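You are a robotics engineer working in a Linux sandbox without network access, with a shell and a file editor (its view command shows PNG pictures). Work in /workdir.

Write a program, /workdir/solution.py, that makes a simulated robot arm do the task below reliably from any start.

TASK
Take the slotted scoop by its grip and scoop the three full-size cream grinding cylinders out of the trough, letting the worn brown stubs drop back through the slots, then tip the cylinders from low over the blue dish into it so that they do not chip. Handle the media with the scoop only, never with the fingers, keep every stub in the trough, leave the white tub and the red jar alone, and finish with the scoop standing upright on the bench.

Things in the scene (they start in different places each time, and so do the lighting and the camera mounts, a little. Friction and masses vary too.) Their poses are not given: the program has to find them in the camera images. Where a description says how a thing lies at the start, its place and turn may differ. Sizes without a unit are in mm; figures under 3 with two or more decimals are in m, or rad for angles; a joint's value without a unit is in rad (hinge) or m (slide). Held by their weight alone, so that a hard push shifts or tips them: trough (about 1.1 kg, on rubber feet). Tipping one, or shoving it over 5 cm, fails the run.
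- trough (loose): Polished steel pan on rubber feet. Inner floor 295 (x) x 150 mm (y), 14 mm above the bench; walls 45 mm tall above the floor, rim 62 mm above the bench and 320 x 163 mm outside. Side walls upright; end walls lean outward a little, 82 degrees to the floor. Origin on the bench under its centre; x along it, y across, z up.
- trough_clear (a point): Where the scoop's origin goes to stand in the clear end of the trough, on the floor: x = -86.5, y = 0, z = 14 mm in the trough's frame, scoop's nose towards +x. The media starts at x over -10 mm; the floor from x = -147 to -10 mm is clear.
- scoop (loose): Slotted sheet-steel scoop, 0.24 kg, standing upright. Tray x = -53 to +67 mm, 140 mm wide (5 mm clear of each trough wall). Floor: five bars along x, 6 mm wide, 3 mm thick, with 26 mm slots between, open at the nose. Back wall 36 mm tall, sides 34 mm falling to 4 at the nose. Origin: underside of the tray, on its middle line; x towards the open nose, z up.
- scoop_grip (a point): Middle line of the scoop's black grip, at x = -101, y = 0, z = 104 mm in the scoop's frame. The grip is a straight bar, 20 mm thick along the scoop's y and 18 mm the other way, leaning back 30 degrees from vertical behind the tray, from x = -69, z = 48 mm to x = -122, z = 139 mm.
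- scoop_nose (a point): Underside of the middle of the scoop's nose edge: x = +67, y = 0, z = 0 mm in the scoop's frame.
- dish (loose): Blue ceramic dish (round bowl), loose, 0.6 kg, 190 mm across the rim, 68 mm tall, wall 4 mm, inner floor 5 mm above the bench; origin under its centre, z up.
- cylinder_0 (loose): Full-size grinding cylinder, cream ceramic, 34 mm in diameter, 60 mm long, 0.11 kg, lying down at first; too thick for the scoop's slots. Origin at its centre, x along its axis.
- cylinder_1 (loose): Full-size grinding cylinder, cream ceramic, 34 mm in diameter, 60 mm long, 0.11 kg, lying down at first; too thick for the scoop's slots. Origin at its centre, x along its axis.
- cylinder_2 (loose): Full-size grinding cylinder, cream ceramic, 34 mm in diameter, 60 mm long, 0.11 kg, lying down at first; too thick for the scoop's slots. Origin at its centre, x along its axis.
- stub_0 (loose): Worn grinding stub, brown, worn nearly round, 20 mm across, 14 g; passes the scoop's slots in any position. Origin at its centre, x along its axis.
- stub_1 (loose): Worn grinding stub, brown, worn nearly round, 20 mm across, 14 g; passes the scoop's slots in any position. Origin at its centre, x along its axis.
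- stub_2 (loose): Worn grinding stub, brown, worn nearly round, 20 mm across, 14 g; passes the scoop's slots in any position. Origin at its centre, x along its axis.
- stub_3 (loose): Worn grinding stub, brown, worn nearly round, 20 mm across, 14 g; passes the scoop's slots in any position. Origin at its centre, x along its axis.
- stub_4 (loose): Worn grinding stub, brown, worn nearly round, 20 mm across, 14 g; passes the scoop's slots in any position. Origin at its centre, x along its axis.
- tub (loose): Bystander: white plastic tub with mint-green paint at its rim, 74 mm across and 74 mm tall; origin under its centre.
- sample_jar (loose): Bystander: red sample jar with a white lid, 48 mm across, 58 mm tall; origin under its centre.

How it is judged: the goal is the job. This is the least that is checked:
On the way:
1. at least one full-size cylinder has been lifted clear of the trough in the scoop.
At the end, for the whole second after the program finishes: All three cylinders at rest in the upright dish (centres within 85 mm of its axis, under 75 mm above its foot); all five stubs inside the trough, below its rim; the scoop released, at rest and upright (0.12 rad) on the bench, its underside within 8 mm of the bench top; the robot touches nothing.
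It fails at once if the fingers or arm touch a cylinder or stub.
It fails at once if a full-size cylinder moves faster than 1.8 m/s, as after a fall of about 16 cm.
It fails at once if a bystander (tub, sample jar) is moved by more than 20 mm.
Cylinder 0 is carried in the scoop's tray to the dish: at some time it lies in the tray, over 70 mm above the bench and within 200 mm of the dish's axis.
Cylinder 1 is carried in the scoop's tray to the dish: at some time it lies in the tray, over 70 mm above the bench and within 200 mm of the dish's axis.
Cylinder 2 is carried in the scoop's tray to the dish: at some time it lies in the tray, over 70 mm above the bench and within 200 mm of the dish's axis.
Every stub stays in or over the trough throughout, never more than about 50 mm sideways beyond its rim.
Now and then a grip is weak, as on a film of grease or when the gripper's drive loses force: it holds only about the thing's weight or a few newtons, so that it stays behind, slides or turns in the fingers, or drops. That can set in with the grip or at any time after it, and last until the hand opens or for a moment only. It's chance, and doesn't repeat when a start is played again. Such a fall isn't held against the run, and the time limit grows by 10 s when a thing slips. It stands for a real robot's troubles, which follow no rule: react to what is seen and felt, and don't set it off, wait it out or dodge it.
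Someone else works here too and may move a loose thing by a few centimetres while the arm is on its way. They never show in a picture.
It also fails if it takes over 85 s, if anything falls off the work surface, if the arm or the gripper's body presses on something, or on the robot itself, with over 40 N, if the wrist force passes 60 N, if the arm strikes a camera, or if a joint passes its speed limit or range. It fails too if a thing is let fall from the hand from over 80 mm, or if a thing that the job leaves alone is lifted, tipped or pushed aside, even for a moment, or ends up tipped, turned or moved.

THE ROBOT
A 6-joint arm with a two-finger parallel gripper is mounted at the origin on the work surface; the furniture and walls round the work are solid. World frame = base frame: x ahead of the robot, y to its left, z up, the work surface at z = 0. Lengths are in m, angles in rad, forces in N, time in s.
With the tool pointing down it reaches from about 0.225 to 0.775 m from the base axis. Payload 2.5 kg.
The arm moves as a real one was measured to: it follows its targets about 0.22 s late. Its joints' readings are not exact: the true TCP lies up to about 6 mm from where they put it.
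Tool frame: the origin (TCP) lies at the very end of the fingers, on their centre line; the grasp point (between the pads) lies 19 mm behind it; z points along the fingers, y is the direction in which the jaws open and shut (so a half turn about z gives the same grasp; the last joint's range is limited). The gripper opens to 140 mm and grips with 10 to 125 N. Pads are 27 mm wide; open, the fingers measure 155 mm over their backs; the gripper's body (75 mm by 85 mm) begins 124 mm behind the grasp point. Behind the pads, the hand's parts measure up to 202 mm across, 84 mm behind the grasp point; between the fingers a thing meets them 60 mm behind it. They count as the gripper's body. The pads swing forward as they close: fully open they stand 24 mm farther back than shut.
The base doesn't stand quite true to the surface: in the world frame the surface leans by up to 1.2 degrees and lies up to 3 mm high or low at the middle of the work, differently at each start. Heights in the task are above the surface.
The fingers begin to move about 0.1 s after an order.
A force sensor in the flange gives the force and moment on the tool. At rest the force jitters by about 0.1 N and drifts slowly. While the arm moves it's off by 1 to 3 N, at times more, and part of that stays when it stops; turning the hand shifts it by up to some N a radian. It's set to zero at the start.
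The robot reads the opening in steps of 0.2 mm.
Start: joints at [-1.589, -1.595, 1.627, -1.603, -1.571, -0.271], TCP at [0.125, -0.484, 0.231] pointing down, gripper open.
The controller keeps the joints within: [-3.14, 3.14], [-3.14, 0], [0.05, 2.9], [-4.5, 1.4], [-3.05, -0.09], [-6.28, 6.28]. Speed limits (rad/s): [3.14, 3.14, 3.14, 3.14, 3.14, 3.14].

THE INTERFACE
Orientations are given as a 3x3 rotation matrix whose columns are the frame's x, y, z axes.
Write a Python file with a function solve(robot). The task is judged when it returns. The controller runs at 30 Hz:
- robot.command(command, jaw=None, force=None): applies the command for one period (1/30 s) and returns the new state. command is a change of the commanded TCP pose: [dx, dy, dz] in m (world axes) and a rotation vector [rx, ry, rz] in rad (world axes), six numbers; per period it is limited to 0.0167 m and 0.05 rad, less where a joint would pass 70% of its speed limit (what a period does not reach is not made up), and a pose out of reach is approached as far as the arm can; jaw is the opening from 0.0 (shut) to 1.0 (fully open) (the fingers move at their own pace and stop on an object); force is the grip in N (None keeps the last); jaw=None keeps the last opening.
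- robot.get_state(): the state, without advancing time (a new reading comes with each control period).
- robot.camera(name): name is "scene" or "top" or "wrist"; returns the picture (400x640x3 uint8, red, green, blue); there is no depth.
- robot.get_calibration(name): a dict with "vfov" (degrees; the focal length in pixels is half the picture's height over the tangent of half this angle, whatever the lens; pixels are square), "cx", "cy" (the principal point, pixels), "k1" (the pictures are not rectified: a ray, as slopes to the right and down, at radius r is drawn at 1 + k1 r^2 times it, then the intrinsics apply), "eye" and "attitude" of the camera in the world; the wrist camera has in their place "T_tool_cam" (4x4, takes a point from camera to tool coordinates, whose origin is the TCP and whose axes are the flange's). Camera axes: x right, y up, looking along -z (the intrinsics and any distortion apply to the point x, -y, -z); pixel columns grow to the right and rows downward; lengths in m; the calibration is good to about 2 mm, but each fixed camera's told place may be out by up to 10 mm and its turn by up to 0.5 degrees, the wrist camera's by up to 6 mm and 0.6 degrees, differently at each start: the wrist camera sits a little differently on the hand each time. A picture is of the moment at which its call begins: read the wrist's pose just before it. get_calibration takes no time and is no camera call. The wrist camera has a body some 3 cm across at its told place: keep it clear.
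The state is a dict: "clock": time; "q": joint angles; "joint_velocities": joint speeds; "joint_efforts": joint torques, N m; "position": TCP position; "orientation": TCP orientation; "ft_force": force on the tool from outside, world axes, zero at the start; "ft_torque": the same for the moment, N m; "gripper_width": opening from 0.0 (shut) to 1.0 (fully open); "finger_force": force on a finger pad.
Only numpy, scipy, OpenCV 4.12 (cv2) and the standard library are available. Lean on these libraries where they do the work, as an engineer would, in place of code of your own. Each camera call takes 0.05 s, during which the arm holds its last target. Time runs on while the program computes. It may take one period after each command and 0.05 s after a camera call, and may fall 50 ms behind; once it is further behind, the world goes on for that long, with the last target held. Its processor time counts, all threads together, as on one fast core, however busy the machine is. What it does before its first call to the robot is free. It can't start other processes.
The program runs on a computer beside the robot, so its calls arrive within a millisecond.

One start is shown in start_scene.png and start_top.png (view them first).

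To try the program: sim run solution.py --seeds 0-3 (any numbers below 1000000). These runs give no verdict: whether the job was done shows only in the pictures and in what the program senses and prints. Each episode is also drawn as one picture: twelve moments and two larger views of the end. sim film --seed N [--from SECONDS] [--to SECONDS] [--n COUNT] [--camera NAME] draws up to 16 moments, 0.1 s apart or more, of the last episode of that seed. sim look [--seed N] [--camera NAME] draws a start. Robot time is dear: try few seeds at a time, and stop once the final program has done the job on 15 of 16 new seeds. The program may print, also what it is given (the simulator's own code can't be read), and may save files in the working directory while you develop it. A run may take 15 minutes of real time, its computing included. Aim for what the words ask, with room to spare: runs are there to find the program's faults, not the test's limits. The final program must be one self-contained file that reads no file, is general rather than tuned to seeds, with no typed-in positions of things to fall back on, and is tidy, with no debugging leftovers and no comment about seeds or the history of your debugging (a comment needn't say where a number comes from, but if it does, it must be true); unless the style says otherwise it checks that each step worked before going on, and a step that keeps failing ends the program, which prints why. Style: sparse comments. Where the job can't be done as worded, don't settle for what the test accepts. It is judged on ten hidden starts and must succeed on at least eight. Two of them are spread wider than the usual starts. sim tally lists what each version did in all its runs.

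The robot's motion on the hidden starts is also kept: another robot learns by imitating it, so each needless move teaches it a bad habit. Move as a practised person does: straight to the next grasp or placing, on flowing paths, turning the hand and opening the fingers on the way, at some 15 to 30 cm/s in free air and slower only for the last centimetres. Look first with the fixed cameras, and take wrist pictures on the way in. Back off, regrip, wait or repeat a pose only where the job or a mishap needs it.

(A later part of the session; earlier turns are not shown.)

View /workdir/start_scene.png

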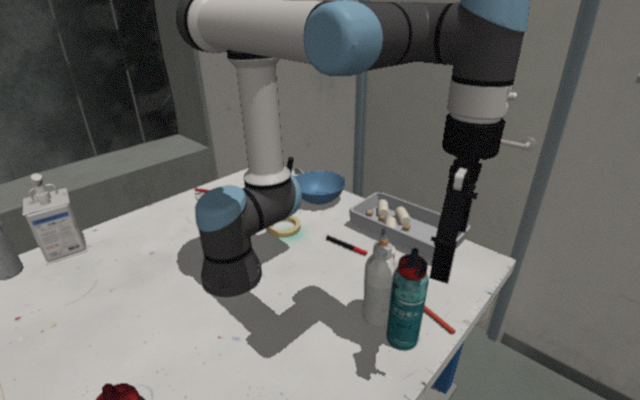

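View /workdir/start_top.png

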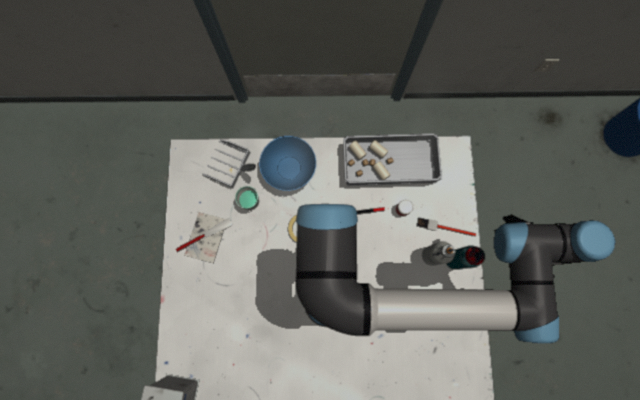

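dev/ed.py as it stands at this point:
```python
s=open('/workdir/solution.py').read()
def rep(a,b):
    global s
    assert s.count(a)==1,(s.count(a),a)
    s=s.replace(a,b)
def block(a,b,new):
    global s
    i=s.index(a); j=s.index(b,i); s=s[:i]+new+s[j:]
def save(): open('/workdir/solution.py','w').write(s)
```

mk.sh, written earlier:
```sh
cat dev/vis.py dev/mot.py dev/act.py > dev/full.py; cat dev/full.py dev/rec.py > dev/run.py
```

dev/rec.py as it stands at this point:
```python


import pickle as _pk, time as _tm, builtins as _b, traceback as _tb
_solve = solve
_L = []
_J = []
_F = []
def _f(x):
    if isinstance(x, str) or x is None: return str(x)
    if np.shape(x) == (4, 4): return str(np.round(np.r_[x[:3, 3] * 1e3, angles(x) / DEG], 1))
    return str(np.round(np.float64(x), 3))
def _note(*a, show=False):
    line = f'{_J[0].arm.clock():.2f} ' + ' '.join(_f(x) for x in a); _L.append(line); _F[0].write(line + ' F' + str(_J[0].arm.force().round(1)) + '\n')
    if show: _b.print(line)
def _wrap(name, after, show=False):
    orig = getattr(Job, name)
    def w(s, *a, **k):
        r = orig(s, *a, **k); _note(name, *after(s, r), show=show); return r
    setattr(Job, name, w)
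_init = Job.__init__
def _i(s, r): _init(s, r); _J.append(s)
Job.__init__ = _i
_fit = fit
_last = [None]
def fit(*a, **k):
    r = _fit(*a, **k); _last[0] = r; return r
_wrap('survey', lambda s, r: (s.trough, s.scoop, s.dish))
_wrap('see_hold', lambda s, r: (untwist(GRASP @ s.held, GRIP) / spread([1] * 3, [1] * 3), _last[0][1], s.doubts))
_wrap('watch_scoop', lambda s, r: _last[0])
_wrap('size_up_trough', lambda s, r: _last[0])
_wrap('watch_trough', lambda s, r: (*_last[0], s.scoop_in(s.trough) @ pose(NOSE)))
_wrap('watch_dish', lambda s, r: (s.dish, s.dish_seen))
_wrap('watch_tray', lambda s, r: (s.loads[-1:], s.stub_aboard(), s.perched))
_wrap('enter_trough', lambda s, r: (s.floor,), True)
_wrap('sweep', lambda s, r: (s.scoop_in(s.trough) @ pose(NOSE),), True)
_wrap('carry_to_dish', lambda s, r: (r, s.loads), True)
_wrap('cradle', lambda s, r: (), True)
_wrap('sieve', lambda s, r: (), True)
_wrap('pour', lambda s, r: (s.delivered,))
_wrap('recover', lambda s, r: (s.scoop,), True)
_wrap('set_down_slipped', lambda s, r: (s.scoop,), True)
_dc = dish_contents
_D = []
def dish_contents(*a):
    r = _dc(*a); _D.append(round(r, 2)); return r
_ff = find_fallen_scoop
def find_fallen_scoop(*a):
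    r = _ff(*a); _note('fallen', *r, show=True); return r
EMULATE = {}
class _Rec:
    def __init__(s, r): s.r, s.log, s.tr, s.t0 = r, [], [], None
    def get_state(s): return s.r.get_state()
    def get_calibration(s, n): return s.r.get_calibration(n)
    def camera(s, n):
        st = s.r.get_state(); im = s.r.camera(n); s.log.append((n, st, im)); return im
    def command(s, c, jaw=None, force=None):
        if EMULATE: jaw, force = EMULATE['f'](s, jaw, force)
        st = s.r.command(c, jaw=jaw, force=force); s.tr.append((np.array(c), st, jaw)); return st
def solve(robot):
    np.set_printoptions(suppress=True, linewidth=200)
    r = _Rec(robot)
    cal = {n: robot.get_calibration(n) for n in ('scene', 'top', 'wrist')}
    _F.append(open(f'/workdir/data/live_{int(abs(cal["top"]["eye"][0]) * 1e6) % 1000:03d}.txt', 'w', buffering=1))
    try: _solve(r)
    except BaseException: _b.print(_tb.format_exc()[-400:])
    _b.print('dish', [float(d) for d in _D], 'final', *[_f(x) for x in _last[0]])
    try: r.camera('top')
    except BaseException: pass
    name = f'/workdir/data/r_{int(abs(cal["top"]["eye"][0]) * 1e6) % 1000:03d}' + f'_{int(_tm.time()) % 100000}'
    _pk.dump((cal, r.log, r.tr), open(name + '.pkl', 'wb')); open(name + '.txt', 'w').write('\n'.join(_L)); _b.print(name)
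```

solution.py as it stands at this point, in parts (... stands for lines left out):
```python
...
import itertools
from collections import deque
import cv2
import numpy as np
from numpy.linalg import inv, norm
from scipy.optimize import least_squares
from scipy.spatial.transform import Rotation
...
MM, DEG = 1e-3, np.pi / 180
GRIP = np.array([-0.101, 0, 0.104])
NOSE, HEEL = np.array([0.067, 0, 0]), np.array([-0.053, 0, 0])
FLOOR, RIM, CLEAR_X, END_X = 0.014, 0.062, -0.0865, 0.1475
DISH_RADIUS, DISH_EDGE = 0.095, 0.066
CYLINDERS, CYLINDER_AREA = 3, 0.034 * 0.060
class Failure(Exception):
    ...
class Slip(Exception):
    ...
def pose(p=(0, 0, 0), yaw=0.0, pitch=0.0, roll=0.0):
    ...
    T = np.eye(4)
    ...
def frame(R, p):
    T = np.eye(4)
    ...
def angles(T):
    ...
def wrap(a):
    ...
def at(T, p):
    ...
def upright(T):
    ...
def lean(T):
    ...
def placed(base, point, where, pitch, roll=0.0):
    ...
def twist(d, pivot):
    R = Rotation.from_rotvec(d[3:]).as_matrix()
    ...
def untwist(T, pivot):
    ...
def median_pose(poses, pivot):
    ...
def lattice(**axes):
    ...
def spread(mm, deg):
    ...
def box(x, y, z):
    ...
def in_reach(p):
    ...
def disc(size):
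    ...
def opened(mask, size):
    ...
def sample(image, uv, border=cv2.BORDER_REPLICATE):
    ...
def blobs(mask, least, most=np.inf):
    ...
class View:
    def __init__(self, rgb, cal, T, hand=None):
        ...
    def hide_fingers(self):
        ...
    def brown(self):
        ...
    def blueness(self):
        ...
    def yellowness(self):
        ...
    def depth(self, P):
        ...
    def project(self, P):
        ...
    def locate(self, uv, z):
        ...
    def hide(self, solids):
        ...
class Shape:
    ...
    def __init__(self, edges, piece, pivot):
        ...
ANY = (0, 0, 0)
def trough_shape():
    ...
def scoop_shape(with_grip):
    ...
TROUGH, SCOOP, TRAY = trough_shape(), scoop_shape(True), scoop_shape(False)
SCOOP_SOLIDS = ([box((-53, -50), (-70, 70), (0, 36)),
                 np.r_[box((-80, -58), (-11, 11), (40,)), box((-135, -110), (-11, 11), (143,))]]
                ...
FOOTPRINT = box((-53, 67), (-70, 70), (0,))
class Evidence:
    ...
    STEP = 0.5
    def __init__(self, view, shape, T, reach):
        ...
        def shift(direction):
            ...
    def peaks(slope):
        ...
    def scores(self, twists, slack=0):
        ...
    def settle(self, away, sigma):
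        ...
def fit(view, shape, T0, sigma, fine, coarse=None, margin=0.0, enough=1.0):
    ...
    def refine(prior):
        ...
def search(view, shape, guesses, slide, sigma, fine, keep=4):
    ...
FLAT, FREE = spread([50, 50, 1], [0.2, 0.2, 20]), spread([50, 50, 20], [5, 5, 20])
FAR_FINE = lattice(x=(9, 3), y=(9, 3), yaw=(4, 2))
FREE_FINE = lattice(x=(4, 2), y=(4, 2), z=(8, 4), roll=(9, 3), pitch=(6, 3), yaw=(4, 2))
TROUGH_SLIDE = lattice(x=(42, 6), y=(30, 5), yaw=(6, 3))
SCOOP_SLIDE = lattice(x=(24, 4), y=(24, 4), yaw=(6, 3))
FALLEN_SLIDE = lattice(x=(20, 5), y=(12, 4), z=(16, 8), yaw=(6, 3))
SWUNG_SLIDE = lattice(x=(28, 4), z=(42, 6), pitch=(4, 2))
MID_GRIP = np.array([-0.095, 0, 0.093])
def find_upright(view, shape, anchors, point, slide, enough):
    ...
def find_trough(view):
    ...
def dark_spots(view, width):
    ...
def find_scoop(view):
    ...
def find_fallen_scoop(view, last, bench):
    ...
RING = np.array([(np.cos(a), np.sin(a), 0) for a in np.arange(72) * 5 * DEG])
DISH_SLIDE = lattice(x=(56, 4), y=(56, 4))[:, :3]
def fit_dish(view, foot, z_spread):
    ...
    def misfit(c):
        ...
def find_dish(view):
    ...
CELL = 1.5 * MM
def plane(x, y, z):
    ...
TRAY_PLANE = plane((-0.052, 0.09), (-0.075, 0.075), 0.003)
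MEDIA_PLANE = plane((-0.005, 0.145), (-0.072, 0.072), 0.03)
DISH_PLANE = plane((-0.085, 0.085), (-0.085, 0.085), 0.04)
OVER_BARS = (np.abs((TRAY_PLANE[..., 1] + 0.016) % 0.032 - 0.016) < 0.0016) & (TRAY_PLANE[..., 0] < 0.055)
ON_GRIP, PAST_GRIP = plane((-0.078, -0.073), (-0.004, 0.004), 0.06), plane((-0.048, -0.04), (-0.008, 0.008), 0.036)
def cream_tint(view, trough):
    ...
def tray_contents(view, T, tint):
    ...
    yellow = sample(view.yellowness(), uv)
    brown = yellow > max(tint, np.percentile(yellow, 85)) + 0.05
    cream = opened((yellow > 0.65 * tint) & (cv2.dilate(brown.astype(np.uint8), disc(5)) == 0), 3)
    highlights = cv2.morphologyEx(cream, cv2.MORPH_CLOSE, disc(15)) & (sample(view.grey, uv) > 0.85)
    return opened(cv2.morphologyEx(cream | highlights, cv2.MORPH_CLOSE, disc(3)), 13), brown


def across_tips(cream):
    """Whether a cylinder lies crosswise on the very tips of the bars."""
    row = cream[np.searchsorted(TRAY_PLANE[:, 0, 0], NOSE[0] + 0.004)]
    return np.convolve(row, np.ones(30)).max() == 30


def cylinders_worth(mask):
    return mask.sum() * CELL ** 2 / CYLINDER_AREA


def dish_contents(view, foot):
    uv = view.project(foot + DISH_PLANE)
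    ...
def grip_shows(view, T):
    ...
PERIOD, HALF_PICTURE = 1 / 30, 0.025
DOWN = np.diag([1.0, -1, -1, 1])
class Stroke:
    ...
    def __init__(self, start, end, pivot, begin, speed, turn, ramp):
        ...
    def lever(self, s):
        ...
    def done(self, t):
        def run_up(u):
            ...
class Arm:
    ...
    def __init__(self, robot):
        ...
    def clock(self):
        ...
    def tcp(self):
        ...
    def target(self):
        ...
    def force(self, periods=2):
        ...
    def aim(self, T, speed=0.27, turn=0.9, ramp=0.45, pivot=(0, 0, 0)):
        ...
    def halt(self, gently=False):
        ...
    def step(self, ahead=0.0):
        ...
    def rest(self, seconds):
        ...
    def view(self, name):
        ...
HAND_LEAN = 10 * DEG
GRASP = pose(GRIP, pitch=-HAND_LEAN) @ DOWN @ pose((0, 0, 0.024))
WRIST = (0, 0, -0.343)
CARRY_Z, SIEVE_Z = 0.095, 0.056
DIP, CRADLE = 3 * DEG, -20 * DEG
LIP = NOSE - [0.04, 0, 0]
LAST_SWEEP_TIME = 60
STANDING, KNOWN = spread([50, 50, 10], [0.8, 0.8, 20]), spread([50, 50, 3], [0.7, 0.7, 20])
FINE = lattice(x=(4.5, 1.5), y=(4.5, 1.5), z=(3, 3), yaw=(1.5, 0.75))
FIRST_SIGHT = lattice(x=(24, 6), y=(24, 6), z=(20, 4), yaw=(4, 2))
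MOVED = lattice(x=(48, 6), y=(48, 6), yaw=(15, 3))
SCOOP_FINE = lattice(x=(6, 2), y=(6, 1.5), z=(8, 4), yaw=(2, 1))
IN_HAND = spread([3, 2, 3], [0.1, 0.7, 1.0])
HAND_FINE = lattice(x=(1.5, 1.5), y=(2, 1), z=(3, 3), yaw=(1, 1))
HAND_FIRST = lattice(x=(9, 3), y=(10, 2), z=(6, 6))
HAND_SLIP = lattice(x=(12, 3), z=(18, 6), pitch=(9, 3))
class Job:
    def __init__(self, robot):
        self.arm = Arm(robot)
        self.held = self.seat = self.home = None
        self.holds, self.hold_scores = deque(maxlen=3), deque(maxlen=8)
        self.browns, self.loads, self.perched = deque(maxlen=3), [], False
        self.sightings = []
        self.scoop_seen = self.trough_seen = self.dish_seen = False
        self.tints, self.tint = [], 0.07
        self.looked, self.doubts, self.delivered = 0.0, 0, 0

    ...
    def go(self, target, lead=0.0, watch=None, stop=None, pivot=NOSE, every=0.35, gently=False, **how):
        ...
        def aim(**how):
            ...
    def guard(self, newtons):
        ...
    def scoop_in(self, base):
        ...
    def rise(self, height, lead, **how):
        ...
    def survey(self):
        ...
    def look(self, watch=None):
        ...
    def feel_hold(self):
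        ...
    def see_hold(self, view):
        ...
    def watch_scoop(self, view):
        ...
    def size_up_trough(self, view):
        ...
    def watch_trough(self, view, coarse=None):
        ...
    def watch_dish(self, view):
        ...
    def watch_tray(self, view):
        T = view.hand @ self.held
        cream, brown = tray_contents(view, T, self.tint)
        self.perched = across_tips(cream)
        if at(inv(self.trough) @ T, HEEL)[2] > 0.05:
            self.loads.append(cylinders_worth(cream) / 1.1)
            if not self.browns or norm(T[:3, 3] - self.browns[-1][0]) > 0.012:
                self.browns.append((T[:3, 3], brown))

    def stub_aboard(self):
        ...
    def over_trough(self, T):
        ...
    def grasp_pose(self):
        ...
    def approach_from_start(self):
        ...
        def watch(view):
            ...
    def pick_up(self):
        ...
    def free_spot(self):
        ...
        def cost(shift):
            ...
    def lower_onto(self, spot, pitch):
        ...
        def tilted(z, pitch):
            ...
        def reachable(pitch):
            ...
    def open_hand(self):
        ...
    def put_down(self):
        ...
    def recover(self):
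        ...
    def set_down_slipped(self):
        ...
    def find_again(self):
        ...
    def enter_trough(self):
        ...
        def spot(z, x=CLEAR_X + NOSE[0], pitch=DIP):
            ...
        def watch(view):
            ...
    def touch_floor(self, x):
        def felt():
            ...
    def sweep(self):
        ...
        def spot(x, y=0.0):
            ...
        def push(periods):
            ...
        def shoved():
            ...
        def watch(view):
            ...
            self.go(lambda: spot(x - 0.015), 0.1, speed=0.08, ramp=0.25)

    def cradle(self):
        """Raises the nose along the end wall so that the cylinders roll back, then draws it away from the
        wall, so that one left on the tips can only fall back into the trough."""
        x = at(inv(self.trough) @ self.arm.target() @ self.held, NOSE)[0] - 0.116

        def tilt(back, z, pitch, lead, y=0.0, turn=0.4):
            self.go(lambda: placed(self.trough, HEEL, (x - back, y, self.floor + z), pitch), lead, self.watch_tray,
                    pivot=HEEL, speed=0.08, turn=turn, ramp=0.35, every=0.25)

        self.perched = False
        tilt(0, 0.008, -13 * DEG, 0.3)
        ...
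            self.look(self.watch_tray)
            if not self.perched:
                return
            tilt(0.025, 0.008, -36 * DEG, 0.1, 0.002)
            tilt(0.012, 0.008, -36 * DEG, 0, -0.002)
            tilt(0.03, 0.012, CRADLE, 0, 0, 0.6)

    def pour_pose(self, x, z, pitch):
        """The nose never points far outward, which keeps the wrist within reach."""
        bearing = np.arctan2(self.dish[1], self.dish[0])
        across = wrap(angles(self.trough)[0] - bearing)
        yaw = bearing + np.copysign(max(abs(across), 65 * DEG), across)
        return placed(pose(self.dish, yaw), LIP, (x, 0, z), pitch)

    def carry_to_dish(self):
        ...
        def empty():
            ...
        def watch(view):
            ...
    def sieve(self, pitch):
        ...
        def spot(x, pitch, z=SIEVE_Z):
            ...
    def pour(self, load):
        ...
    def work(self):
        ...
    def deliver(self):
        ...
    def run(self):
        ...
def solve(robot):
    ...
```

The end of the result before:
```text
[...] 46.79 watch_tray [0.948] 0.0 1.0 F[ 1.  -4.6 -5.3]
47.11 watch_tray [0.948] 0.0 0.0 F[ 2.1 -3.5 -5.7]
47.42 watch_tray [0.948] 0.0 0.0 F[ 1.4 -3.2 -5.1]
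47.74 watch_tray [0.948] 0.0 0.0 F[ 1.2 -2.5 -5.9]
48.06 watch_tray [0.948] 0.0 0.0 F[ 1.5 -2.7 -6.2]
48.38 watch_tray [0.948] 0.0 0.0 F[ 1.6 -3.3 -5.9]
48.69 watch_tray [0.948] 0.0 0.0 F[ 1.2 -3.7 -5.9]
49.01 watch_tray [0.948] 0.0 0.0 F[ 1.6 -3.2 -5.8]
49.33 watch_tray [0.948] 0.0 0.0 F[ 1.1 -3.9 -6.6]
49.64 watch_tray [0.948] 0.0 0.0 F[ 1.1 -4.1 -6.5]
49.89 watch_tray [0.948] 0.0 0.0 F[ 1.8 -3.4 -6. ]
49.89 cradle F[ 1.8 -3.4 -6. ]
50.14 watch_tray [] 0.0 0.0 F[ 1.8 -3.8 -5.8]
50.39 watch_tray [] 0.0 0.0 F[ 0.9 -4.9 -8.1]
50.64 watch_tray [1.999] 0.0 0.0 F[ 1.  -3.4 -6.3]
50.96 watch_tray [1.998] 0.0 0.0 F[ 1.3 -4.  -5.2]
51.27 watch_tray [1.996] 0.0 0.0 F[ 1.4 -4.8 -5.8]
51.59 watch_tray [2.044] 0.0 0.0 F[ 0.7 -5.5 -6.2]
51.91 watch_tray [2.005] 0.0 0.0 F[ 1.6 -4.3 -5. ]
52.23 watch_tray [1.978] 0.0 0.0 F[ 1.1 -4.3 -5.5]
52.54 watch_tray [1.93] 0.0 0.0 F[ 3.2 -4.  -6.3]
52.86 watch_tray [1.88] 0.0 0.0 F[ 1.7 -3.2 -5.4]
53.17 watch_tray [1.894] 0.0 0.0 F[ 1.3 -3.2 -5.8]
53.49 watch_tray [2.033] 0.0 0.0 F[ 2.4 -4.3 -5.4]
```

```bash
cd /workdir && cat > /tmp/e2.py <<'EOF'
import sys; sys.path.insert(0,'dev')
from ed import *
block("def across_tips(cream):", "def cylinders_worth", '''def crosswise_front(cream):
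    """How far forward in the tray a cylinder lies crosswise."""
    rows = cv2.erode(cream, np.ones((1, 30), np.uint8), borderValue=0).any(1)
    return TRAY_PLANE[rows, 0, 0].max(initial=HEEL[0])


''')
rep("self.perched = across_tips(cream)", "self.front = crosswise_front(cream)")
rep("self.browns, self.loads, self.perched = deque(maxlen=3), [], False", "self.browns, self.loads, self.front = deque(maxlen=3), [], HEEL[0]")
block("        def tilt(back, z, pitch, lead", "    def pour_pose", '''        def tilt(back, y, z, pitch, lead, turn=0.4, stop=None):
            return self.go(lambda: placed(self.trough, HEEL, (x - back, y, self.floor + z), pitch), lead,
                           self.watch_tray, stop, HEEL, every=0.25, gently=True, speed=0.08, turn=turn, ramp=0.35)

        def rolled_back():
            return self.front < NOSE[0] - 0.022

        tilt(0, 0, 0.008, -13 * DEG, 0.3)
        tilt(0.018, 0, 0.016, CRADLE, 0.15)
        for _ in range(3):
            self.look(self.watch_tray)
            if self.front < NOSE[0] + 0.004:
                return
            if not tilt(0.025, 0.002, 0.008, -36 * DEG, 0.1, stop=rolled_back):
                tilt(0.012, -0.002, 0.008, -36 * DEG, 0, stop=rolled_back)
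            tilt(0.03, 0, 0.012, CRADLE, 0.1, 0.6)

''')
save()
EOF
python3 /tmp/e2.py && sed -i "s/s.perched/s.front/; s/_pk.dump((cal, r.log, r.tr)/_pk.dump((cal, r.log[::1 + len(r.log) \/\/ 105], r.tr)/" dev/rec.py && cat > dev/emuB.py <<'EOF'

# loose grip injected DELAY s after the start of method WHEN, for LAST s (or until the hand opens)
_PLAN = list(PLAN); _st = {'t': None}
def _hook(name):
    orig = getattr(Job, name)
    def w(s, *a, **k):
        if _PLAN and _PLAN[0][0] == name and _st['t'] is None: _st['t'] = s.arm.clock() + _PLAN[0][1]
        return orig(s, *a, **k)
    setattr(Job, name, w)
for _nm in {p[0] for p in _PLAN}: _hook(_nm)
def _emu(rec, jaw, force):
    t = rec.r.get_state()['clock']
    if _st['t'] is not None and t > _st['t']:
        _, _, last, how = _PLAN[0]
        if t > _st['t'] + last or (jaw or 0) > 0.3:
            _note('emulation over', show=True); _PLAN.pop(0); _st['t'] = None
        else:
            return (0.2 if how == 'drop' else jaw), 10
    return jaw, force
EMULATE['f'] = _emu
EOF
sh mk.sh && (cat dev/run.py; echo "PLAN=[('enter_trough',1.3,99,'weak'),('sweep',1.6,99,'weak'),('put_down',0.8,99,'weak')]"; cat dev/emuB.py) > dev/runB.py && sim run dev/runB.py --seeds 102
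```

```text
seed 102: ran (24.66 s, 0.14 s of it while the program computed)
  peaks (forces smoothed over 0.04 s; joint_speed as a share of its limit): {'wrist_N': 20.56, 'joint_speed': 0.29}; upsets: ['scoop was moved 26 mm at 3.1 s']
  printed:
    9.11 enter_trough 0.01
    11.96 sweep [141.7  -0.1  11.3  -0.    3.2  -0.1]
    13.34 cradle
    16.34 carry_to_dish 3.0 [2.982 2.964 2.932 2.909 2.871 2.896 2.89 ]
    22.06 emulation over
    Done: the cylinders are in the dish and the scoop stands on the bench.
    dish [2.0, 2.27, 2.14] final [458.4  90.2  -0.3  93.7   1.2  -0.5] 0.489 0.955
    /workdir/data/r_906_21089
seed 102 drawn, picture: /workdir/pics/film_21_102.png
1 run
```

```bash
cd /workdir && python3 - <<'EOF'
import pickle,glob,numpy as np
cal,log,tr=pickle.load(open(glob.glob('data/r_906*.pkl')[0],'rb'))
for c,s,j in tr:
    if 3.9<s['clock']<4.9 or 21.9<s['clock']<22.4: print(round(s['clock'],2),j,round(s['gripper_width']*140,1),round(float(s['finger_force']),1))
cal,log,tr=pickle.load(open('data/r_150_19520.pkl','rb'))
last=None
for c,s,j in tr:
    if j==0 and 0<s['finger_force']<40: print('150',round(s['clock'],2),j,round(s['gripper_width']*140,1),round(float(s['finger_force']),1))
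EOF
```

```text
3.92 0.65 90.9 0.0
3.96 0.65 90.9 0.0
3.99 0.65 90.9 0.0
4.08 0.65 90.9 0.0
4.11 0.0 90.9 0.0
4.14 0.0 90.9 0.0
4.17 0.0 90.9 0.0
4.21 0.0 85.1 0.0
4.24 0.0 77.0 0.0
4.28 0.0 68.7 0.0
4.31 0.0 60.3 0.0
4.34 0.0 52.0 0.0
4.38 0.0 43.7 0.0
4.41 0.0 35.3 0.0
4.44 0.0 27.0 0.0
4.47 0.0 19.2 41.2
4.51 0.0 18.1 121.5
4.54 0.0 18.1 121.5
4.62 0.0 18.1 121.5
4.66 0.0 18.1 121.5
4.69 0.0 18.1 121.5
4.72 0.0 18.1 121.5
4.76 0.0 18.1 121.5
4.79 0.0 18.1 121.5
4.83 0.0 18.1 121.5
4.86 0.0 18.1 121.6
4.89 0.0 18.1 121.6
21.93 0.0 18.9 67.8
21.96 0.0 18.9 67.8
21.99 0.0 18.9 67.8
22.02 0.0 18.9 68.3
22.06 0.0 18.9 68.8
22.09 0.65 18.3 121.3
22.12 0.65 18.3 121.8
22.16 0.65 18.3 121.8
22.19 0.65 24.2 0.0
22.23 0.65 32.3 0.0
22.26 0.65 40.5 0.0
22.29 0.65 49.0 0.0
22.32 0.65 57.2 0.0
22.36 0.65 65.5 0.0
22.39 0.65 73.9 0.0
150 4.62 0.0 27.0 0.1
150 4.93 0.0 19.6 28.0
150 4.97 0.0 19.7 19.2
150 5.0 0.0 19.7 17.3
150 7.03 0.0 27.0 0.1
150 7.35 0.0 19.4 32.9
150 7.38 0.0 19.7 18.5
150 7.42 0.0 19.7 15.7
150 7.45 0.0 19.7 15.0
150 7.48 0.0 19.7 14.8
150 7.52 0.0 19.7 14.8
150 7.55 0.0 19.7 14.7
150 7.58 0.0 19.7 14.7
150 7.62 0.0 19.7 14.7
150 7.65 0.0 19.7 14.7
150 7.73 0.0 19.7 14.7
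150 7.77 0.0 19.7 14.7
150 7.8 0.0 19.7 14.7
150 7.83 0.0 19.7 14.7
150 7.87 0.0 19.7 14.7
150 7.9 0.0 19.7 14.7
150 7.93 0.0 19.7 14.7
150 7.97 0.0 19.7 14.7
150 8.0 0.0 19.7 14.7
150 8.03 0.0 19.7 14.6
150 8.07 0.0 19.7 14.5
150 8.1 0.0 19.7 14.4
150 8.13 0.0 19.7 14.2
150 8.17 0.0 19.7 14.1
150 8.2 0.0 19.7 14.0
150 8.23 0.0 19.7 13.8
150 8.27 0.0 19.7 13.7
150 8.3 0.0 19.7 13.6
150 8.33 0.0 19.7 13.5
150 8.37 0.0 19.7 13.4
150 8.4 0.0 19.7 13.4
150 8.43 0.0 19.7 13.5
150 8.47 0.0 19.7 13.5
150 8.5 0.0 19.7 13.5
150 8.53 0.0 19.7 13.5
150 8.57 0.0 19.7 13.6
150 8.6 0.0 19.7 13.7
150 8.63 0.0 19.7 13.8
150 8.67 0.0 19.7 14.0
150 8.7 0.0 19.7 14.0
150 8.73 0.0 19.7 14.1
150 10.32 0.0 27.0 0.2
```

```bash
cd /workdir && sed -i "s/return (0.2 if how == 'drop' else jaw), 10/return (0.2 if how == 'drop' else 0.1405), force/" dev/emuB.py && (cat dev/run.py; echo "PLAN=[('enter_trough',1.3,99,'weak'),('sweep',1.6,99,'weak'),('put_down',0.8,99,'weak')]"; cat dev/emuB.py) > dev/runB.py && sim run dev/runB.py --seeds 103
```

```text
seed 103: ran (58.23 s, 0.15 s of it while the program computed)
  peaks (forces smoothed over 0.04 s; joint_speed as a share of its limit): {'wrist_N': 14.93, 'joint_speed': 0.27}; upsets: ['scoop was moved 18 mm at 3.2 s']
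  printed:
    6.1 s: the grip lost its force
    9.34 emulation over
    9.64 set_down_slipped [477.1 309.1   1.5  98.9   1.4  -0. ]
    9.64 recover [478.  310.1   1.8  98.9  -0.    0. ]
    16.04 enter_trough 0.01
    17.8 s: the grip lost its force
    18.57 emulation over
    18.88 set_down_slipped [ 455.3 -321.9   19.8   94.5    2.    -1.1]
    18.88 recover [ 456.9 -325.7   15.6   93.5   -0.     0. ]
    21.52 sweep [142.5  -0.2  10.9  -0.1   3.   -0. ]
    22.91 cradle
    24.79 carry_to_dish 2.0 [1.461 1.566 2.743 1.453]
    31.84 enter_trough 0.01
    34.71 sweep [142.1  -0.4  12.1   0.    3.1  -0. ]
    36.04 cradle
    37.49 carry_to_dish 0.0 [0. 0. 0.]
    40.64 enter_trough 0.01
    43.51 sweep [142.   -0.4  11.5  -0.    3.1  -0. ]
    44.84 cradle
    46.23 carry_to_dish 0.0 [0. 0. 0.]
    47.2 s: the grip lost its force
    51.69 emulation over
    51.99 set_down_slipped [477.2 309.    6.5  98.9   0.4   0. ]
    51.99 recover [478.4 307.5   1.8  99.1  -0.    0. ]
    Stopped: only 2 of the 3 cylinders were brought to the dish.
    dish [0.97, 0.92, 1.18] final [477.8 309.5   2.5  99.1   1.6  -0.5] 0.398 0.955
    /workdir/data/r_389_21254
seed 103 drawn, picture: /workdir/pics/film_22_103.png
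1 run
```

View /workdir/pics/film_22_103.png

```bash
cd /workdir && python3 dev/plot.py 389 17 29 18
```

View /workdir/m.png

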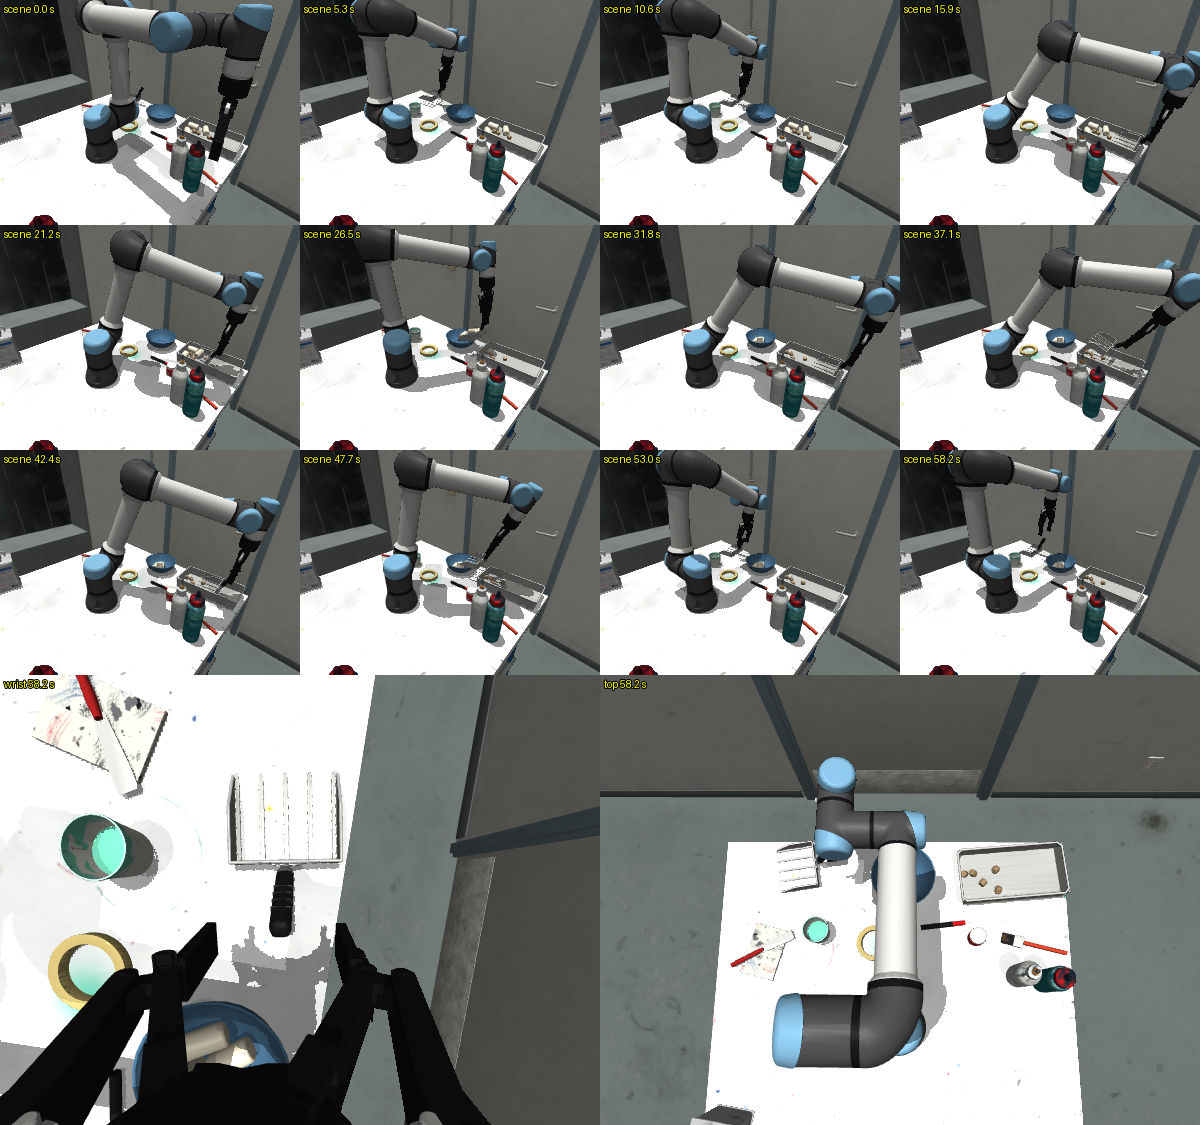

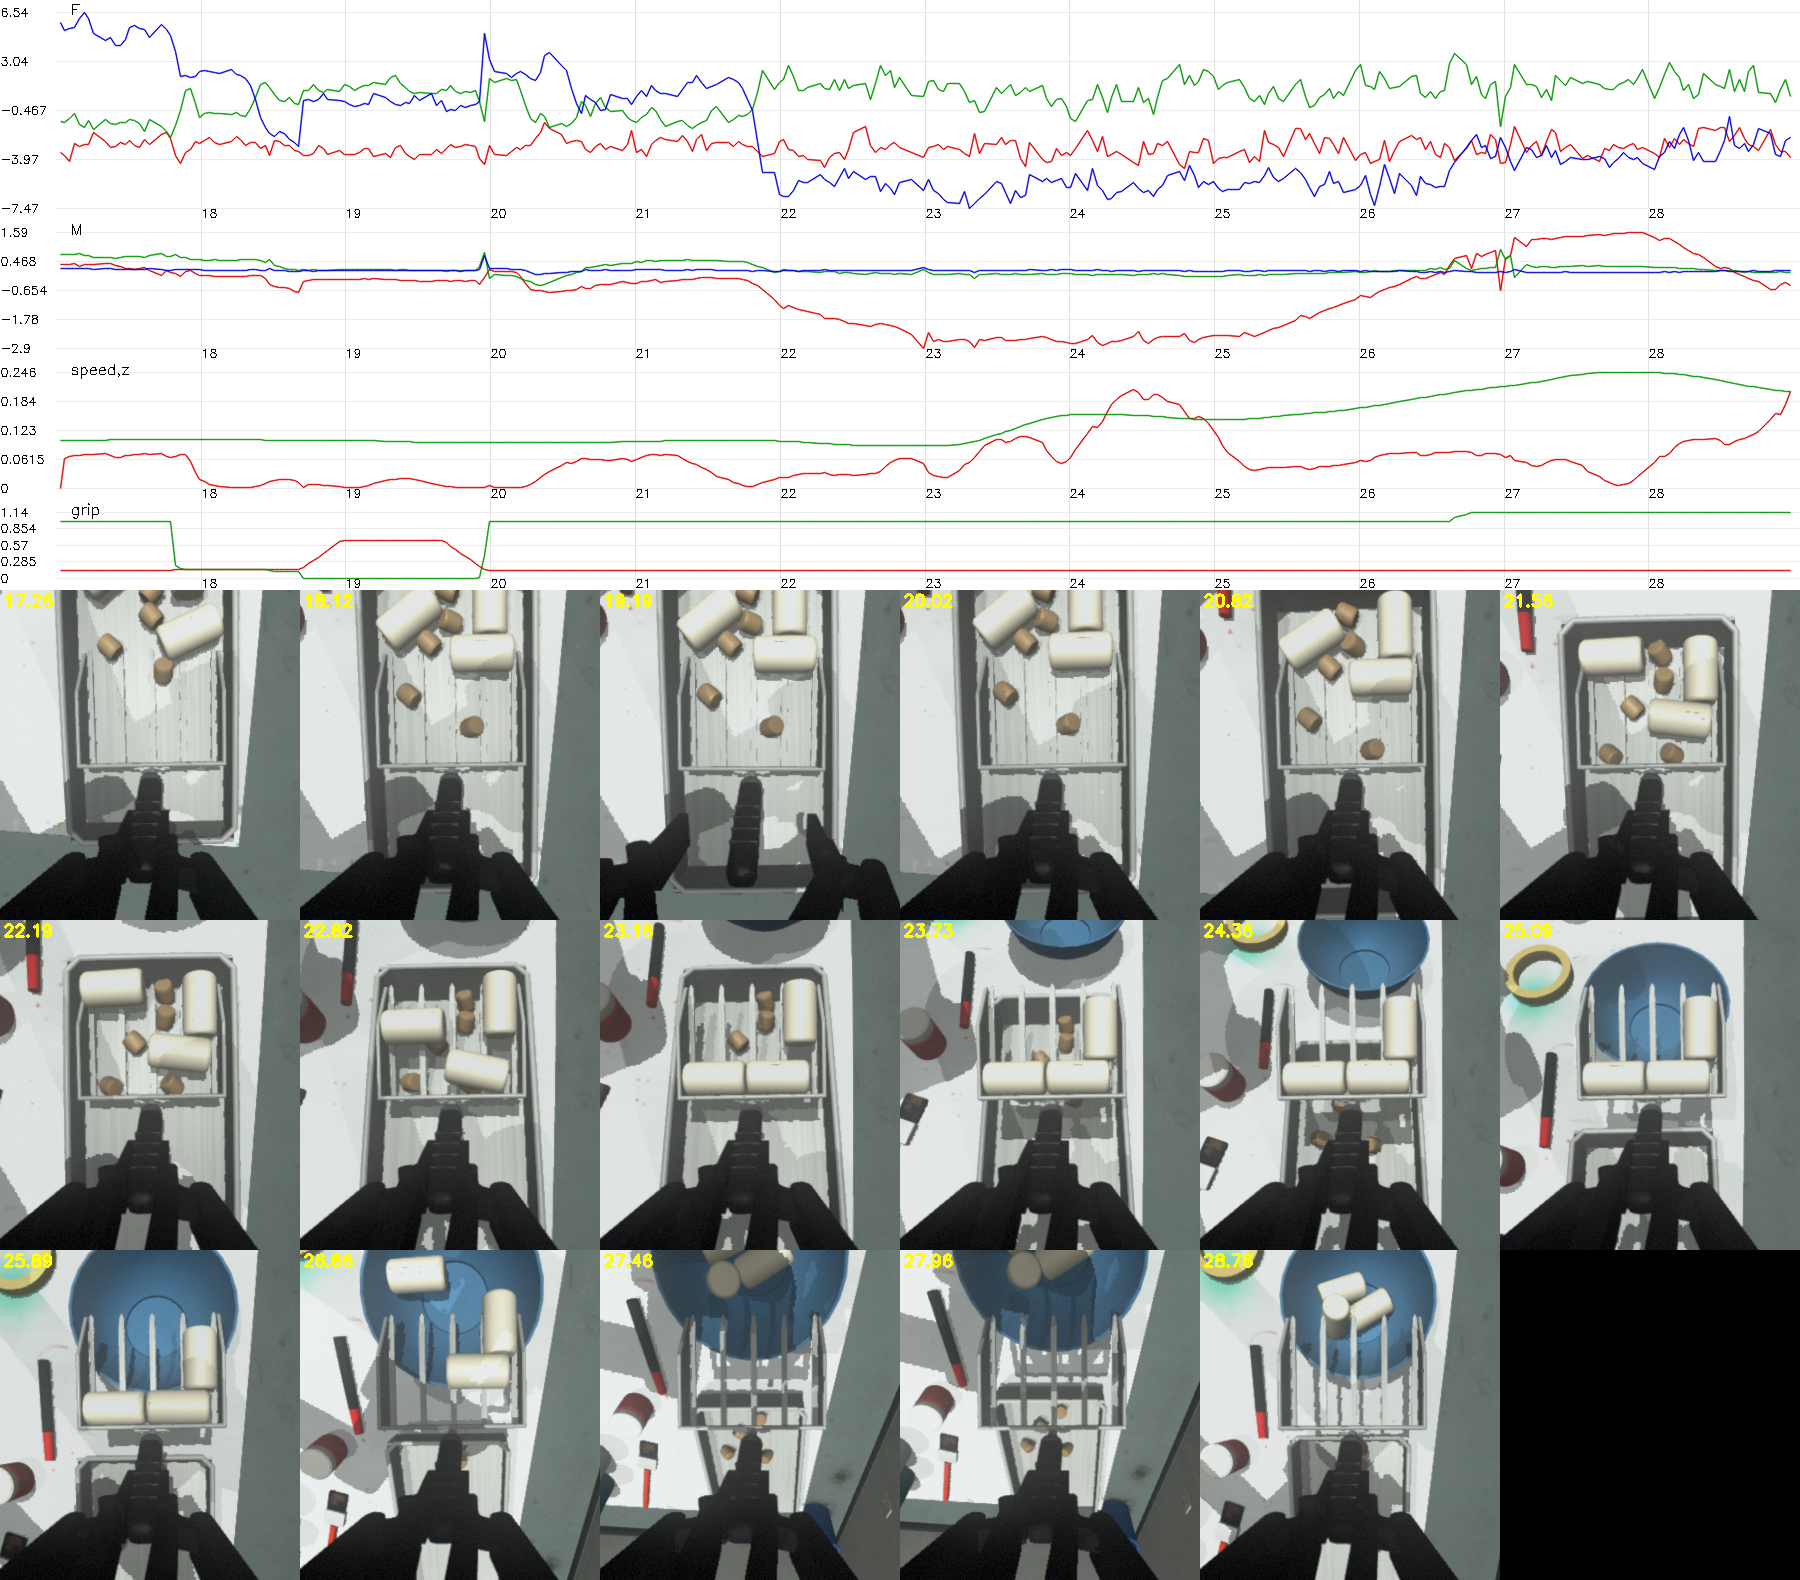

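```bash
cd /workdir && cat dev/ev.py dev/t13.py; grep -E "size_up|watch_tray" data/r_389*.txt | head -30; ls data/*.pkl
```

```text
import sys,pickle,glob,time,os; sys.path[:0]=['dev','.']
import solution as V; from solution import *; from draw import *
np.set_printoptions(precision=1,suppress=True,linewidth=200)
def load(s):
    return pickle.load(open(max(glob.glob(f'data/r_{s}*.pkl'),key=os.path.getmtime),'rb'))
def mkview(cal,l,hide=True):
    n,s,im=l
    if n=='wrist': T=frame(s['orientation'],s['position']);v=View(im,cal[n],T@cal[n]['T_tool_cam'],T)
    else: v=View(im,cal[n],frame(cal[n]['attitude'],cal[n]['eye']))
    if hide and n=='wrist': v.hide_fingers()
    v.t=s['clock'];v.state=s;v.rgb=im;return v
f=lambda T:f'{T[:3,3]*1e3} {angles(T)/DEG}'
from ev import *
for s,t0,t1 in (('165',11.3,17.5),('462',13,16),('768',12.3,15),('112',13,16),('150',18,21),('600',11.3,14),('s8',13.7,16.5),('s14',13.2,15.8)):
  for paste in (None,):
    cal,log,tr=load(s);o=[]
    class R:
        def get_state(s): return tr[0][1]
    j=Job(R());j.held=j.seat=j.anchor=inv(GRASP)@pose((0,0,-.005));j.trough=j.trough_guess=find_trough(mkview(cal,log[0]))[0];[j.size_up_trough(mkview(cal,l)) for l in log[1:6]]
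    for l in log[1:]:
        if l[0]!='wrist' or not t0<l[1]['clock']<t1: continue
        v=mkview(cal,l,False);j.see_hold(v)
        if paste:
            uv=v.project(at(v.hand@j.held,(*paste,.01))).round().astype(int)
            for c,val in zip((v.r,v.g,v.b),(.55,.4,.25)): cv2.circle(c,tuple(uv),9,val,-1)
        j.watch_tray(v);n=at(inv(j.trough)@v.hand@j.held,NOSE)
        o.append('%.1f(%d,%d)%s%s'%(v.t,n[0]*1e3,n[2]*1e3,'S' if j.stub_aboard() else '','P' if j.perched else ''))
    print(s,paste,' '.join(o) if not paste else [x for x in o if 'S' in x][:1])
0.41 size_up_trough [ 447.  -334.7    5.9   94.2    0.4   -0.3] 0.537 0.665
0.82 size_up_trough [ 447.6 -335.1    3.8   94.5    0.2   -0.5] 0.559 0.913
1.21 size_up_trough [ 447.2 -336.1    3.    94.6   -0.    -0.5] 0.533 0.59
1.59 size_up_trough [ 447.2 -336.8    2.4   94.5    0.2   -0.3] 0.508 0.618
1.98 size_up_trough [ 447.2 -336.8    2.4   94.5    0.2   -0.3] 0.508 0.618
2.36 size_up_trough [ 447.2 -336.8    2.4   94.5    0.2   -0.3] 0.508 0.618
21.56 watch_tray [] 0.0 0.062
21.88 watch_tray [] 0.0 0.011
22.19 watch_tray [] 0.0 0.013
22.51 watch_tray [] 0.0 -0.004
22.82 watch_tray [] 0.0 -0.01
22.91 watch_tray [] 0.0 -0.011
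23.16 watch_tray [] 0.0 -0.053
23.41 watch_tray [] 0.0 -0.053
23.73 watch_tray [1.461] 0.0 -0.053
24.04 watch_tray [1.566] 0.0 -0.053
24.36 watch_tray [2.743] 0.0 -0.014
24.68 watch_tray [1.453] 0.0 -0.053
34.88 watch_tray [1.453] 0.0 -0.053
35.19 watch_tray [1.453] 0.0 -0.053
35.51 watch_tray [1.453] 0.0 -0.053
35.83 watch_tray [1.453] 0.0 -0.053
36.04 watch_tray [1.453] 0.0 -0.053
36.29 watch_tray [] 0.0 -0.053
36.54 watch_tray [] 0.0 -0.053
36.86 watch_tray [0.] 0.0 -0.053
37.17 watch_tray [0.] 0.0 -0.053
37.49 watch_tray [0.] 0.0 -0.053
43.71 watch_tray [0.] 0.0 -0.053
44.02 watch_tray [0.] 0.0 -0.053
data/p1_2172469.pkl
data/r_112_20077.pkl
data/r_150_19520.pkl
data/r_165_20106.pkl
data/r_165_20354.pkl
data/r_321680_18020.pkl
data/r_389_21254.pkl
data/r_462_19567.pkl
data/r_462_20156.pkl
data/r_462_20405.pkl
data/r_600_19489.pkl
data/r_710_20968.pkl
data/r_768_20124.pkl
data/r_906_21089.pkl
data/r_s14_a.pkl
data/r_s20_a.pkl
data/r_s23_a.pkl
data/r_s2_a.pkl
data/r_s8_a.pkl
```

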